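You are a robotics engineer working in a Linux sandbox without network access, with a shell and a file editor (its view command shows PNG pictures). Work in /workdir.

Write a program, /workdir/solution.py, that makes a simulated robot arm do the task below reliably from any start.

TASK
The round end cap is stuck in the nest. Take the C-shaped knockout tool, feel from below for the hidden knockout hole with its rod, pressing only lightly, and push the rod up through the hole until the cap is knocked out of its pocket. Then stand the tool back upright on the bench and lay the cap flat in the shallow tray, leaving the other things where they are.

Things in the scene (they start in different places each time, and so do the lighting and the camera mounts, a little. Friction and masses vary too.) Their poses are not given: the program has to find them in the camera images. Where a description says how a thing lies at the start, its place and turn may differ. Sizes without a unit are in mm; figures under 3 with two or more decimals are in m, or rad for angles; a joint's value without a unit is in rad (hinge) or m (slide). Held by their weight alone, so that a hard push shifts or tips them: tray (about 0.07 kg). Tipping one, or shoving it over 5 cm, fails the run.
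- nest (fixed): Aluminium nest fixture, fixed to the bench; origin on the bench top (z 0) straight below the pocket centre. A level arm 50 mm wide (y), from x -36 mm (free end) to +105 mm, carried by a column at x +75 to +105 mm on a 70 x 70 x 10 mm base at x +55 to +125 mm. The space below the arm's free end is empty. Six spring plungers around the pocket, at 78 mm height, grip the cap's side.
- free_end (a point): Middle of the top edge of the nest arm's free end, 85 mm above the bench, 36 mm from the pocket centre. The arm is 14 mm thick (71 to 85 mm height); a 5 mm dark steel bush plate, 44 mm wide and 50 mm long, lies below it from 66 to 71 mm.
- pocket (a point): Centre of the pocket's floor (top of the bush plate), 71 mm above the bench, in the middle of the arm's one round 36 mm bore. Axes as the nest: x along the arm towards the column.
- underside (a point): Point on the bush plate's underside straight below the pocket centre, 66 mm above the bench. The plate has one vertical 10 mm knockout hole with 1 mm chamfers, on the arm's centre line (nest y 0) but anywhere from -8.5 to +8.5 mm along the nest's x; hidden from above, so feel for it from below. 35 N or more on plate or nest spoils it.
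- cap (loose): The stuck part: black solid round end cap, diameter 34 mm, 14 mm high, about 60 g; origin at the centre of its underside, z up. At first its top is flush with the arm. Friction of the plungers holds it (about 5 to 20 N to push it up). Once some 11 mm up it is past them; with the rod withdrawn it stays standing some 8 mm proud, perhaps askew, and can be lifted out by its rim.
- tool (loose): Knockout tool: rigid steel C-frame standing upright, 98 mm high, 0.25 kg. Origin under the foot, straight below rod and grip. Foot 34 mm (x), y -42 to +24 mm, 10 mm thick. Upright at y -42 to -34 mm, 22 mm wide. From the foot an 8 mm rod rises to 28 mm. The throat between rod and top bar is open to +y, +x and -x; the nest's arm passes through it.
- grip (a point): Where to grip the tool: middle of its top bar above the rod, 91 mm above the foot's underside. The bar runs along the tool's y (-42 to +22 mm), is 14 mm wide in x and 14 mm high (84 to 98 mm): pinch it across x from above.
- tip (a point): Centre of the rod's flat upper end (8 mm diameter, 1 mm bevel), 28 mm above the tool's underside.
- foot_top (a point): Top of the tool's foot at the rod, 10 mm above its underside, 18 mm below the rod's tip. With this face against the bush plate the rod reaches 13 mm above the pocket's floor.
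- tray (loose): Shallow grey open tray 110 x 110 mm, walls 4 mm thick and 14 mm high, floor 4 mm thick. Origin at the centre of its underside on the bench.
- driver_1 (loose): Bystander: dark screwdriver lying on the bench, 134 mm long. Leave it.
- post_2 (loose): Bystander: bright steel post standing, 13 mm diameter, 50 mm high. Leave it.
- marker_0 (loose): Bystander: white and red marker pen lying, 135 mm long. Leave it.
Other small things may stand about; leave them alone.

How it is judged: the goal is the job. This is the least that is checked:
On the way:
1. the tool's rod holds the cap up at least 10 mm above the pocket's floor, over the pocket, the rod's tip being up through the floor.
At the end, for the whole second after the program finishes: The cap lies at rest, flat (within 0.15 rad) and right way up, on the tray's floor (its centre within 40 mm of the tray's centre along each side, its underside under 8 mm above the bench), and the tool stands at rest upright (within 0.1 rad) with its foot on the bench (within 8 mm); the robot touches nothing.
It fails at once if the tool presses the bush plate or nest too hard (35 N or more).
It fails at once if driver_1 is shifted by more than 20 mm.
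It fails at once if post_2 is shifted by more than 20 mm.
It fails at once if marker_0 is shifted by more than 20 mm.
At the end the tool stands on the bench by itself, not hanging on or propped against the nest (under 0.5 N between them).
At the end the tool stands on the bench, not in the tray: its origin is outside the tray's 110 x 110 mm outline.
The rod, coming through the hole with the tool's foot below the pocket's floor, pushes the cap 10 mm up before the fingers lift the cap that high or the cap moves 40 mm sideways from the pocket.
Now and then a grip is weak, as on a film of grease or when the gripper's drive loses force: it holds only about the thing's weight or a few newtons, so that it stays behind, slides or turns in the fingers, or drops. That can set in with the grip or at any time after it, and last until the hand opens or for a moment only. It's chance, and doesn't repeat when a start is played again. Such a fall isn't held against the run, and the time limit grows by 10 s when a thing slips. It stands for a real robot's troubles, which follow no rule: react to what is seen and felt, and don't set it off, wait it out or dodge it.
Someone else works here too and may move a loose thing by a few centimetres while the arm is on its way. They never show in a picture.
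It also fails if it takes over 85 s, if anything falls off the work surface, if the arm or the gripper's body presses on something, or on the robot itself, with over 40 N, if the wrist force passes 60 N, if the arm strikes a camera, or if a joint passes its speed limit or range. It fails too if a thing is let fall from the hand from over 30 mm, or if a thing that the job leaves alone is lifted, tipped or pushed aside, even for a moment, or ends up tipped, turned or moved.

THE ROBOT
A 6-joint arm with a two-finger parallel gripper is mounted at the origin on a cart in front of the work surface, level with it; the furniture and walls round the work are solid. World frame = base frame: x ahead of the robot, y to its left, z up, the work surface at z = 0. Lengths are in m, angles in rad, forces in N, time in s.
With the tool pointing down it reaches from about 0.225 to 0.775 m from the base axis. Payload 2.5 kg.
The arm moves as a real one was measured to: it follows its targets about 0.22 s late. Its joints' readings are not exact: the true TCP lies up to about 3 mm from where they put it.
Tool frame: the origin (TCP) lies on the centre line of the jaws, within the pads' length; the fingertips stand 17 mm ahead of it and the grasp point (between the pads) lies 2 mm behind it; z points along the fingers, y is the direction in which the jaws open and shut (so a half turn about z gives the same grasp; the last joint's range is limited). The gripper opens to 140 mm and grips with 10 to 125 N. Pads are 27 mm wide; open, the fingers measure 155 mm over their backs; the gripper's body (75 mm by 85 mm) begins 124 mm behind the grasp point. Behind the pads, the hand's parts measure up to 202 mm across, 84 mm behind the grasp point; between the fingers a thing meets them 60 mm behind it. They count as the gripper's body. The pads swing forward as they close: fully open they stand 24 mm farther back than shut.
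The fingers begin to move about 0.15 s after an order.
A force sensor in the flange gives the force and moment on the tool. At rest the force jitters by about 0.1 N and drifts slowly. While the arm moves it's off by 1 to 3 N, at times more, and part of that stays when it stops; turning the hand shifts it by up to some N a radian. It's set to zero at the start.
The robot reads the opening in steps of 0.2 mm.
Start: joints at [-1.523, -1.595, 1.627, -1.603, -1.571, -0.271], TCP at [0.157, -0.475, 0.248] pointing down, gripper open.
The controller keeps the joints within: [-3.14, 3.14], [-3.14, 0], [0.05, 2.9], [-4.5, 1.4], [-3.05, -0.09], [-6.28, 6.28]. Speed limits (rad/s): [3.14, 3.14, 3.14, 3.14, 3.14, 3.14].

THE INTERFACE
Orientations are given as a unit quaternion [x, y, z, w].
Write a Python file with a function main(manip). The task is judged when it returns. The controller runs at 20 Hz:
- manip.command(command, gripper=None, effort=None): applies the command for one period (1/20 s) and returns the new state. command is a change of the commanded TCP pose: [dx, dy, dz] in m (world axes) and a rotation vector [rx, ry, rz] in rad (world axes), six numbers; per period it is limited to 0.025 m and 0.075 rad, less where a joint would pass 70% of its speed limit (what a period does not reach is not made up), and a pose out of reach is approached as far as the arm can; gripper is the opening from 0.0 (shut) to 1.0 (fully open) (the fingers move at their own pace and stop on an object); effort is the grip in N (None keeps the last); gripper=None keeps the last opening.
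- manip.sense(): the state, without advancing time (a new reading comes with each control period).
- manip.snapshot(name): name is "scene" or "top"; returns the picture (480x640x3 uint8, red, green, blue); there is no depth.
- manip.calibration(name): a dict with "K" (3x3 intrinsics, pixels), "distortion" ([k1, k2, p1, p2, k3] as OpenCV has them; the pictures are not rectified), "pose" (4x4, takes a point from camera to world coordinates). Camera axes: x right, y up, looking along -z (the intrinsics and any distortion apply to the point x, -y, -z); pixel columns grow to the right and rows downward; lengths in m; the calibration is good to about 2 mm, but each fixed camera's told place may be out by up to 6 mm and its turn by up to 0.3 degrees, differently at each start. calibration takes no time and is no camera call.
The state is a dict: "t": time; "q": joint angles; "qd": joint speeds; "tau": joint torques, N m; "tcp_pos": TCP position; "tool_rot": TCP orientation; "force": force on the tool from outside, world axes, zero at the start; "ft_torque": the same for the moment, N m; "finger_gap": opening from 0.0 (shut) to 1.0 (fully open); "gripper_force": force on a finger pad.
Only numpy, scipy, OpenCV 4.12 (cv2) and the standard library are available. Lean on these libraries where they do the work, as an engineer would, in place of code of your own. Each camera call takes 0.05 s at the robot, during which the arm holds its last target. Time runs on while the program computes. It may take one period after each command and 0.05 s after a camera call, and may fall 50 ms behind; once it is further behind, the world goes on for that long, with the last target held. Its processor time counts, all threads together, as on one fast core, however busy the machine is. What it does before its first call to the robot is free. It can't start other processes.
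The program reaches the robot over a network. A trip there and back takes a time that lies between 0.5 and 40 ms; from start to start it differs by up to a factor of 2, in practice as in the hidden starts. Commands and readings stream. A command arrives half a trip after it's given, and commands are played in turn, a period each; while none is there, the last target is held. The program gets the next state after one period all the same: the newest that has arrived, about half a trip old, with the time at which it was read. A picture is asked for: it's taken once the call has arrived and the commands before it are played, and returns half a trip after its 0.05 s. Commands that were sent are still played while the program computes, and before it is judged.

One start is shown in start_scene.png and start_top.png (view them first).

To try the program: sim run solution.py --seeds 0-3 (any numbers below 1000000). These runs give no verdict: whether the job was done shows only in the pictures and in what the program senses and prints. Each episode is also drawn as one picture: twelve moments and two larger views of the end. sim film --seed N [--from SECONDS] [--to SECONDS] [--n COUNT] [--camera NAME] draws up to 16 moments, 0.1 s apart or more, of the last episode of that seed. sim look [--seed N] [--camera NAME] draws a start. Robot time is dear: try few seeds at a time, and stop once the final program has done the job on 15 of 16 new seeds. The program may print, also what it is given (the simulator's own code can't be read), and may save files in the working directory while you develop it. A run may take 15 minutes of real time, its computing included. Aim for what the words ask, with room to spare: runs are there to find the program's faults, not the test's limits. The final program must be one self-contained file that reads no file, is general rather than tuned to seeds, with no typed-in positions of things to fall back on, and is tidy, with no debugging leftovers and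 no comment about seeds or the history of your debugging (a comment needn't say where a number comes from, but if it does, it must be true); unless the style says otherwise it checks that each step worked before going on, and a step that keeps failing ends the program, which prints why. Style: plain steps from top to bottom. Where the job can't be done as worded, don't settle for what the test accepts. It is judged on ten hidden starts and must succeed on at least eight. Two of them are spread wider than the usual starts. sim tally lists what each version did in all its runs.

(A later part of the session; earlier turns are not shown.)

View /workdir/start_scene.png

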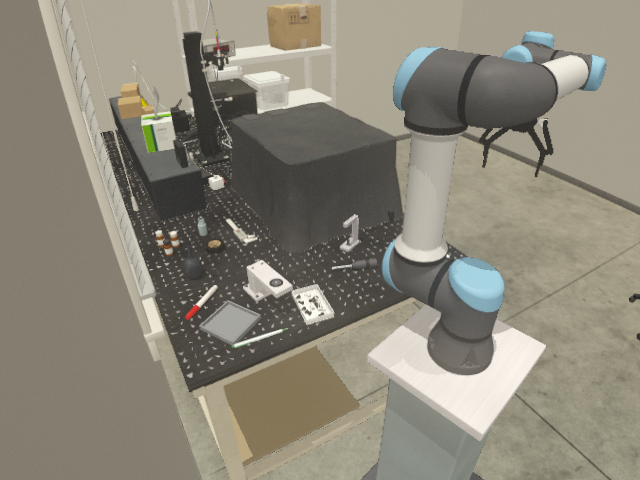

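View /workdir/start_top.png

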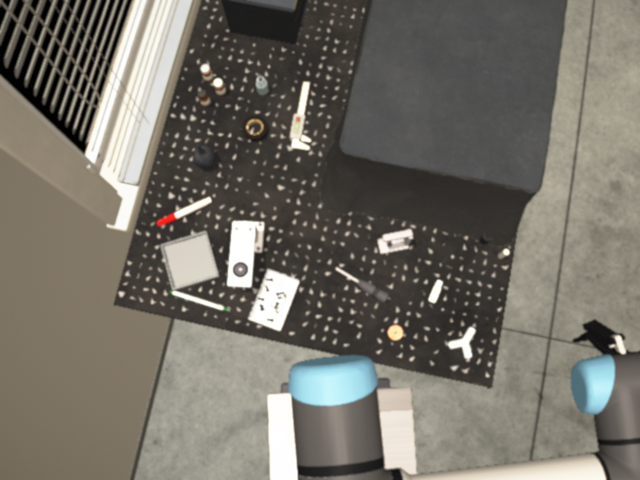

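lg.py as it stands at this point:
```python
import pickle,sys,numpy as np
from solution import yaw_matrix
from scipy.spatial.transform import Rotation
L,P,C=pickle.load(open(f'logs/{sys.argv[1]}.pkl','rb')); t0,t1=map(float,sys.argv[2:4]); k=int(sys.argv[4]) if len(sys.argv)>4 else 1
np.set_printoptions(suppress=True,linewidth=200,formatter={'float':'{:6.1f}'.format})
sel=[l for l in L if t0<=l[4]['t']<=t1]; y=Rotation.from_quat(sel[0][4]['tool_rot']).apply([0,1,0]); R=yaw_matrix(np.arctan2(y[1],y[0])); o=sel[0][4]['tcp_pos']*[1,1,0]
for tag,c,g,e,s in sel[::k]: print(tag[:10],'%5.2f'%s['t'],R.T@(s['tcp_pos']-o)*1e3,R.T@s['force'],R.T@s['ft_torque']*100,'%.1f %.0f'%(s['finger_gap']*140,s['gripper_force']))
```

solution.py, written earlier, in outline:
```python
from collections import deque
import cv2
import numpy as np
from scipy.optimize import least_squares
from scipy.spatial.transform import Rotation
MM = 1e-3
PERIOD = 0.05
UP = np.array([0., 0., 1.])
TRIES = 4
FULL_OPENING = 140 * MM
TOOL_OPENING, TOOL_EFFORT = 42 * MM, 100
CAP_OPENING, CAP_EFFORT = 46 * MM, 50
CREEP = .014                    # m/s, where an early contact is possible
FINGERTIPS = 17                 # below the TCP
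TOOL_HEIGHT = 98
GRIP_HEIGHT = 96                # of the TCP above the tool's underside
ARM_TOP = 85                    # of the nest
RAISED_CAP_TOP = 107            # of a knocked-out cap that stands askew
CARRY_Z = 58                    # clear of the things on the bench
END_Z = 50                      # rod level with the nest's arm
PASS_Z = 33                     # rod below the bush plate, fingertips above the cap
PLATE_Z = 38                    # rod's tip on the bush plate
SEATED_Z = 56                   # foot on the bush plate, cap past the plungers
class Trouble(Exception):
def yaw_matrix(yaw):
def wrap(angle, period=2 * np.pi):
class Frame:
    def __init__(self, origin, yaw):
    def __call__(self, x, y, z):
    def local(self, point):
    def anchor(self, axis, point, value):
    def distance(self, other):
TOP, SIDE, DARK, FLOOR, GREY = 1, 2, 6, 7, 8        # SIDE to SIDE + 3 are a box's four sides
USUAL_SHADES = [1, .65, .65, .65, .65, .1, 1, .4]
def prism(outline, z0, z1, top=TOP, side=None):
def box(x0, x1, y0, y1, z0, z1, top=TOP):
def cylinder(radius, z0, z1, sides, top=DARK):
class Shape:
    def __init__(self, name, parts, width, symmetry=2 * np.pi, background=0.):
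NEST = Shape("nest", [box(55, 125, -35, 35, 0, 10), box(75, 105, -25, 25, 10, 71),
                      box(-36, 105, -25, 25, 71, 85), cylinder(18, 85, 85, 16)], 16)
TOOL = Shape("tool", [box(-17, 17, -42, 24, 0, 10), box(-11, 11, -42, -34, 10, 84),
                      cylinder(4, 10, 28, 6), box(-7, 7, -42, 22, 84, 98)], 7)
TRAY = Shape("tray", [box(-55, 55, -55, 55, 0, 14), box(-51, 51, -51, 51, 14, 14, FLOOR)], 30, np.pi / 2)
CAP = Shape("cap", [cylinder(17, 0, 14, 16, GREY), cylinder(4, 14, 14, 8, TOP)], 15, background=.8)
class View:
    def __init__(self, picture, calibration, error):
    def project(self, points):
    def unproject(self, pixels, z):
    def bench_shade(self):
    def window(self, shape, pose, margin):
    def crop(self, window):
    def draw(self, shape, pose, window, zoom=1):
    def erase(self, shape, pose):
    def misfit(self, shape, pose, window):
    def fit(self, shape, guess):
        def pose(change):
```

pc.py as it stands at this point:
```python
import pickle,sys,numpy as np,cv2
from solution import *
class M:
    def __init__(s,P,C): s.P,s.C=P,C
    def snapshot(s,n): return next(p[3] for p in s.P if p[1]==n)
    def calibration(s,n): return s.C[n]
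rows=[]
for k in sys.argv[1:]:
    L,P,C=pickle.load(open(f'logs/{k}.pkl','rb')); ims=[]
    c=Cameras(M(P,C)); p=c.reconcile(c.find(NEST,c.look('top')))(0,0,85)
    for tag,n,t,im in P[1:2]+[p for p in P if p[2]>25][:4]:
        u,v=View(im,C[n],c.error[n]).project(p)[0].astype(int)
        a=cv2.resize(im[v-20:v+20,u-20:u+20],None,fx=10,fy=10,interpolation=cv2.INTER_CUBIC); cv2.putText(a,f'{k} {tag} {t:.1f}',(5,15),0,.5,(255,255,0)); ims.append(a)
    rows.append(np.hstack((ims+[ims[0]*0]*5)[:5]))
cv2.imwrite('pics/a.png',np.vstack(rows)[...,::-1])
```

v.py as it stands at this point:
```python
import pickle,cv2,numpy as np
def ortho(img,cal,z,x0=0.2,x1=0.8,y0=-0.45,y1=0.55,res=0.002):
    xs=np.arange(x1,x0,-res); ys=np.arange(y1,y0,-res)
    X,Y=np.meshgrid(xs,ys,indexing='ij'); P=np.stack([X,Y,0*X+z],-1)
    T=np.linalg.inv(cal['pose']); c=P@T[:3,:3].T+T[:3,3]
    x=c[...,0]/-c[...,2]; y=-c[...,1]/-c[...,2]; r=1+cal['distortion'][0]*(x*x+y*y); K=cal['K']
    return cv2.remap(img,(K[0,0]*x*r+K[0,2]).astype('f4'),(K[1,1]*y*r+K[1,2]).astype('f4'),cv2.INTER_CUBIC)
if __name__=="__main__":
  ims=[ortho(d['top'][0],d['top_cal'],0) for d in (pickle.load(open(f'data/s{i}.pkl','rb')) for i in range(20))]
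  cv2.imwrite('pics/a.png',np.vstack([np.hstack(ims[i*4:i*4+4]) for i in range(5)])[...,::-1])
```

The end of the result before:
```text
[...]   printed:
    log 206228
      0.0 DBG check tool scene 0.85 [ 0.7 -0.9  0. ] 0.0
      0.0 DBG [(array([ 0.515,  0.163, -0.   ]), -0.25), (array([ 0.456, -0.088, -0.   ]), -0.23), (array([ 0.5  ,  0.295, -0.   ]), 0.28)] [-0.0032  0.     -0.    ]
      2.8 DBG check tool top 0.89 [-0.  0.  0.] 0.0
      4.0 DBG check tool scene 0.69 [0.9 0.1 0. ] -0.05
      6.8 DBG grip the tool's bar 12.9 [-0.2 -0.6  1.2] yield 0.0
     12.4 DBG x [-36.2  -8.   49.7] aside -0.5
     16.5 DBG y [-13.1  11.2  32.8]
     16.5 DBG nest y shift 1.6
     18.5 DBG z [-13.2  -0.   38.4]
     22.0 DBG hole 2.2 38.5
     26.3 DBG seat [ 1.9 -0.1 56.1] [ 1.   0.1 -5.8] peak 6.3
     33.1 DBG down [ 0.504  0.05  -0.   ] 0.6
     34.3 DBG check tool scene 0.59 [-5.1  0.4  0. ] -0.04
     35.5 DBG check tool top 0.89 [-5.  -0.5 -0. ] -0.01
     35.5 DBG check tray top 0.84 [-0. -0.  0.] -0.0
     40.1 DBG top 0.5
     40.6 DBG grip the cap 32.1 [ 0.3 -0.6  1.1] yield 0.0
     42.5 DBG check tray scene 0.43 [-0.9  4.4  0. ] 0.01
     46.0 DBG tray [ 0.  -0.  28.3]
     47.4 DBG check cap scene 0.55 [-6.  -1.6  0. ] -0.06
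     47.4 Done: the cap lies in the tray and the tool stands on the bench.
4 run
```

```bash
cd /workdir; cat > pk.py <<'E'
import pickle,sys,numpy as np,itertools
for k in sys.argv[1:]:
    L,P,C=pickle.load(open(f'logs/{k}.pkl','rb')); out=[]
    for tag,g in itertools.groupby(L,key=lambda l:l[0]):
        g=list(g); f=np.array([l[4]['force'] for l in g]); d=np.linalg.norm(f-np.median(f,0),axis=1); out.append('%s %.1fs %.0fN@%.1f'%(tag,len(g)/20,d.max(),g[d.argmax()][4]['t']))
    print(k,'; '.join(out))
E
python3 pk.py 204261 204038 205560 206228; python3 lg.py 204038 6.6 8.0; python3 lg.py 204038 13.6 16 2
cat > pv.py <<'E'
import pickle,sys,numpy as np,cv2
from solution import View
ims=[]
for a in sys.argv[1:]:
    k,t0,t1,*p=a.split(','); L,P,C=pickle.load(open(f'logs/{k}.pkl','rb'))
    for tag,n,t,im in P:
        if float(t0)<=t<=float(t1):
            u,v=View(im,C[n],np.zeros(3)).project(np.array(p,float))[0].astype(int)
            a=cv2.resize(im[v-40:v+40,u-40:u+40],None,fx=5,fy=5,interpolation=cv2.INTER_CUBIC); cv2.putText(a,f'{k} {tag} {t:.1f}',(5,15),0,.5,(255,255,0)); ims.append(a)
while len(ims)%5: ims.append(ims[0]*0)
cv2.imwrite('pics/a.png',np.vstack([np.hstack(ims[i:i+5]) for i in range(0,len(ims),5)])[...,::-1])
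E
python3 pv.py 204261,42,70,.45,.315,0 205560,46,70,.56,.35,0 204038,40,41.6,.45,-.04,.05 206228,42,70,.5,.295,0
```

View /workdir/pics/a.png

```text
204261 find_tool 1.4s 2N@2.2; pick_up_tool 5.0s 7N@6.8; enter_nest 4.7s 6N@12.0; feel_plate 5.7s 7N@16.1; feel_for_hole 4.5s 5N@22.6; push_out_cap 3.9s 7N@26.8; leave_nest 2.9s 10N@26.9; put_down_tool 4.6s 31N@33.2; stand_tool_back 0.5s 1N@34.6; find_tool 1.0s 2N@35.6; pick_up_cap 5.8s 30N@40.2; lay_down_cap 5.0s 13N@45.4; pick_up_cap 7.0s 28N@52.0; lay_down_cap 5.7s 7N@58.3
204038 find_tool 1.5s 2N@1.9; pick_up_tool 4.8s 7N@7.2; let_go_of_tool 0.8s 2N@8.2; find_tool 1.4s 2N@9.7; pick_up_tool 5.2s 21N@14.4; enter_nest 4.8s 6N@19.7; feel_plate 6.0s 8N@23.9; feel_for_hole 2.8s 5N@29.0; push_out_cap 4.0s 15N@33.1; leave_nest 2.6s 18N@33.2; put_down_tool 4.2s 26N@38.9; stand_tool_back 0.5s 1N@40.3; find_tool 1.0s 2N@41.0; pick_up_cap 5.8s 33N@45.9; lay_down_cap 6.2s 19N@52.3
205560 find_tool 1.4s 3N@2.6; pick_up_tool 4.2s 38N@7.0; let_go_of_tool 0.7s 2N@7.5; find_tool 1.4s 2N@9.0; pick_up_tool 5.0s 37N@13.4; enter_nest 4.2s 7N@18.1; feel_plate 5.6s 8N@24.1; feel_for_hole 2.0s 3N@24.7; push_out_cap 4.0s 7N@30.4; leave_nest 2.5s 11N@30.6; put_down_tool 4.5s 39N@36.5; stand_tool_back 0.5s 1N@37.6; find_tool 1.0s 2N@38.9; pick_up_cap 6.2s 34N@43.4; lay_down_cap 5.7s 9N@49.5; pick_up_cap 12.2s 34N@62.4
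206228 find_tool 1.5s 2N@2.7; pick_up_tool 5.0s 24N@6.8; enter_nest 4.8s 6N@12.1; feel_plate 5.8s 7N@18.3; feel_for_hole 3.8s 5N@18.9; push_out_cap 4.0s 5N@24.5; leave_nest 2.8s 9N@26.4; put_down_tool 4.8s 34N@32.8; stand_tool_back 0.5s 1N@34.2; find_tool 1.0s 2N@34.8; pick_up_cap 5.8s 30N@39.8; lay_down_cap 5.7s 22N@45.7
pick_up_to  6.64 [   0.0    0.0   97.5] [   0.8    0.0    1.2] [  -0.2  -21.2   -0.9] 42.0 0
pick_up_to  6.69 [   1.1   -0.0   97.5] [   1.2    0.1    1.5] [   3.0  -21.4   -1.9] 42.0 0
pick_up_to  6.74 [   1.8   -0.0   97.5] [   0.0    0.3    1.9] [   0.7   -2.2   -1.2] 39.7 0
pick_up_to  6.79 [   2.3   -0.1   97.5] [  -0.6   -0.1    1.6] [  -3.0    2.0    0.5] 35.8 0
pick_up_to  6.84 [   2.6   -0.1   97.5] [  -1.9   -1.1    1.9] [ -15.4   38.9    3.2] 31.8 1
pick_up_to  6.89 [   2.9   -0.1   97.5] [  -1.1   -0.3    1.2] [  -5.8   41.6    1.5] 27.7 1
pick_up_to  6.94 [   3.0   -0.1   97.5] [  -2.1   -1.0    1.7] [  -9.9   41.1    2.6] 23.9 1
pick_up_to  6.99 [   3.1   -0.1   97.5] [  -0.1    0.0    0.2] [   4.6   16.4    0.3] 19.8 1
pick_up_to  7.04 [   3.1   -0.1   97.5] [  -0.4   -0.5    1.8] [ -11.4   -3.6   11.1] 15.8 4
pick_up_to  7.09 [   3.1   -0.0   97.6] [  -2.5   -1.9    5.4] [ -65.3   32.3    3.4] 12.9 23
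pick_up_to  7.14 [   3.1   -0.1   97.6] [   0.9    0.2    1.9] [  -3.7  -22.2   -1.2] 12.9 23
pick_up_to  7.19 [   3.1   -0.1   97.6] [   1.2    0.0    2.0] [  -4.1  -21.9   -1.4] 12.9 23
pick_up_to  7.24 [   3.0   -0.0   97.8] [  -0.5    0.4    7.1] [ -16.8  -15.7   -0.2] 8.8 104
pick_up_to  7.29 [   2.9    0.1   97.9] [   1.4    0.4    5.6] [   3.5   -3.6   -2.6] 8.8 104
pick_up_to  7.34 [   2.9    0.1   97.9] [   1.3   -0.4    5.3] [  -3.1   -3.3   -1.3] 8.8 104
pick_up_to  7.39 [   3.0    0.1   97.9] [   1.7    0.4    1.9] [   8.6  -14.9   -4.5] 10.5 70
pick_up_to  7.44 [   3.0    0.1   97.8] [   1.4    0.5    2.5] [  16.2   -1.4   -5.3] 11.2 57
pick_up_to  7.49 [   3.0    0.1   97.8] [   1.2    0.4    2.4] [  16.6   -0.5   -5.2] 11.3 55
pick_up_to  7.54 [   3.0    0.1   97.8] [   1.2    0.5    2.5] [  15.3   -0.7   -5.2] 11.3 55
pick_up_to  7.59 [   3.0    0.1   97.8] [   1.3    0.5    2.5] [  15.9    0.3   -5.5] 11.3 55
pick_up_to  7.64 [   3.0    0.1   97.8] [   1.2    0.5    2.6] [  15.6   -0.5   -4.2] 11.3 55
pick_up_to  7.69 [   3.0    0.1   97.8] [   1.1    0.6    1.9] [  19.2    2.2   -5.5] 11.3 55
pick_up_to  7.74 [   3.2   -0.0   97.9] [   1.4    0.5   -0.6] [   7.1  -41.9   -3.7] 11.3 55
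pick_up_to  7.79 [   3.4   -0.2   98.4] [   1.9    0.4   -1.7] [   2.2  -58.3   -3.6] 11.3 54
pick_up_to  7.84 [   3.4   -0.2   99.6] [   1.8   -0.3   -1.9] [   1.2  -57.1   -3.7] 11.3 54
pick_up_to  7.89 [   3.4   -0.2  101.2] [   1.4    0.5   -2.2] [   2.0  -56.0   -3.8] 11.3 53
pick_up_to  7.94 [   3.4   -0.3  103.0] [   1.3    0.5   -1.9] [  -7.2  -58.3   -2.5] 8.5 104
let_go_of_  7.99 [   3.4   -0.2  104.8] [   1.2    0.3   -1.3] [  -4.8  -56.4   -1.5] 8.5 104
pick_up_to 13.63 [   0.0    0.0   96.6] [   0.3    0.2    0.0] [   0.1  -36.4   -0.2] 42.0 0
pick_up_to 13.73 [   6.1    0.1   97.0] [   0.3   -0.8    0.3] [  -5.0  -33.3    0.3] 42.0 0
pick_up_to 13.83 [   9.8    0.1   97.3] [  -0.1   -0.1   -0.4] [  -4.8  -33.0    1.4] 42.0 0
pick_up_to 13.93 [  11.6    0.0   97.4] [  -0.8   -0.9    0.9] [  -5.8    4.6    1.2] 39.7 0
pick_up_to 14.03 [  12.3    0.0   97.5] [  -0.8   -0.8    0.9] [  -4.7   -5.4    1.0] 31.8 0
pick_up_to 14.13 [  12.7    0.0   97.5] [  -0.5   -0.8    0.9] [  -4.2   -8.6    0.7] 23.9 0
pick_up_to 14.23 [  12.8    0.0   97.5] [  -0.5   -0.1    2.0] [   2.0   -7.7    4.8] 16.0 7
pick_up_to 14.33 [  12.9    0.2   97.7] [   1.7   -0.5    3.5] [  -6.9  -64.6   -2.7] 13.9 20
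pick_up_to 14.43 [  12.8    0.2   97.8] [   2.2   -3.8   21.2] [ -80.8 -132.3    1.5] 9.1 104
pick_up_to 14.53 [  12.6    0.6   98.2] [   2.0   -0.4    9.0] [  17.5  -31.3   -2.9] 9.1 100
pick_up_to 14.63 [  12.6    0.6   98.2] [   1.8   -0.0    8.8] [  18.1  -29.7   -2.3] 9.1 100
pick_up_to 14.73 [  12.6    0.6   98.2] [   1.9   -0.7    8.9] [  18.6  -28.8   -2.8] 9.1 100
pick_up_to 14.83 [  12.6    0.6   98.2] [   1.8   -0.5    8.9] [  19.1  -28.0   -3.0] 9.1 100
pick_up_to 14.93 [  12.8    0.5   98.3] [   1.6    0.4    3.0] [  51.4  -43.7   -9.5] 9.1 99
pick_up_to 15.03 [  13.1   -0.2   99.6] [   0.9    0.1   -2.8] [  -7.6  -59.1   -1.1] 9.1 98
pick_up_to 15.13 [  13.1   -0.2  103.0] [   1.0    0.2   -2.0] [  -7.3  -57.0   -0.3] 9.1 98
pick_up_to 15.23 [  13.1   -0.1  106.2] [   0.9   -0.5   -2.8] [  -7.0  -54.2   -1.6] 9.1 98
pick_up_to 15.33 [  13.7   -0.2  108.8] [   0.9    0.1   -3.5] [  -6.7  -55.5   -1.1] 9.1 98
pick_up_to 15.43 [  16.0   -0.2  114.0] [   0.9    0.1   -2.6] [  -7.0  -50.4    0.1] 9.1 98
pick_up_to 15.53 [  20.3   -0.1  123.6] [   0.4   -0.8   -3.0] [  -7.3  -37.4    0.2] 9.1 98
enter_nest 15.63 [  25.3    0.1  135.4] [   0.3    0.2   -2.5] [  -5.7  -19.8    0.3] 9.1 98
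enter_nest 15.73 [  29.1   -0.1  144.6] [  -0.4   -0.5   -2.5] [   2.5  -12.4   -0.9] 9.1 98
enter_nest 15.83 [  30.6   -3.6  149.7] [   0.3    1.2   -2.4] [  12.1   -9.5   -0.5] 9.1 98
enter_nest 15.93 [  29.1  -13.2  152.0] [   0.2    1.3   -1.6] [  14.6   -6.8   -0.3] 9.1 98
```

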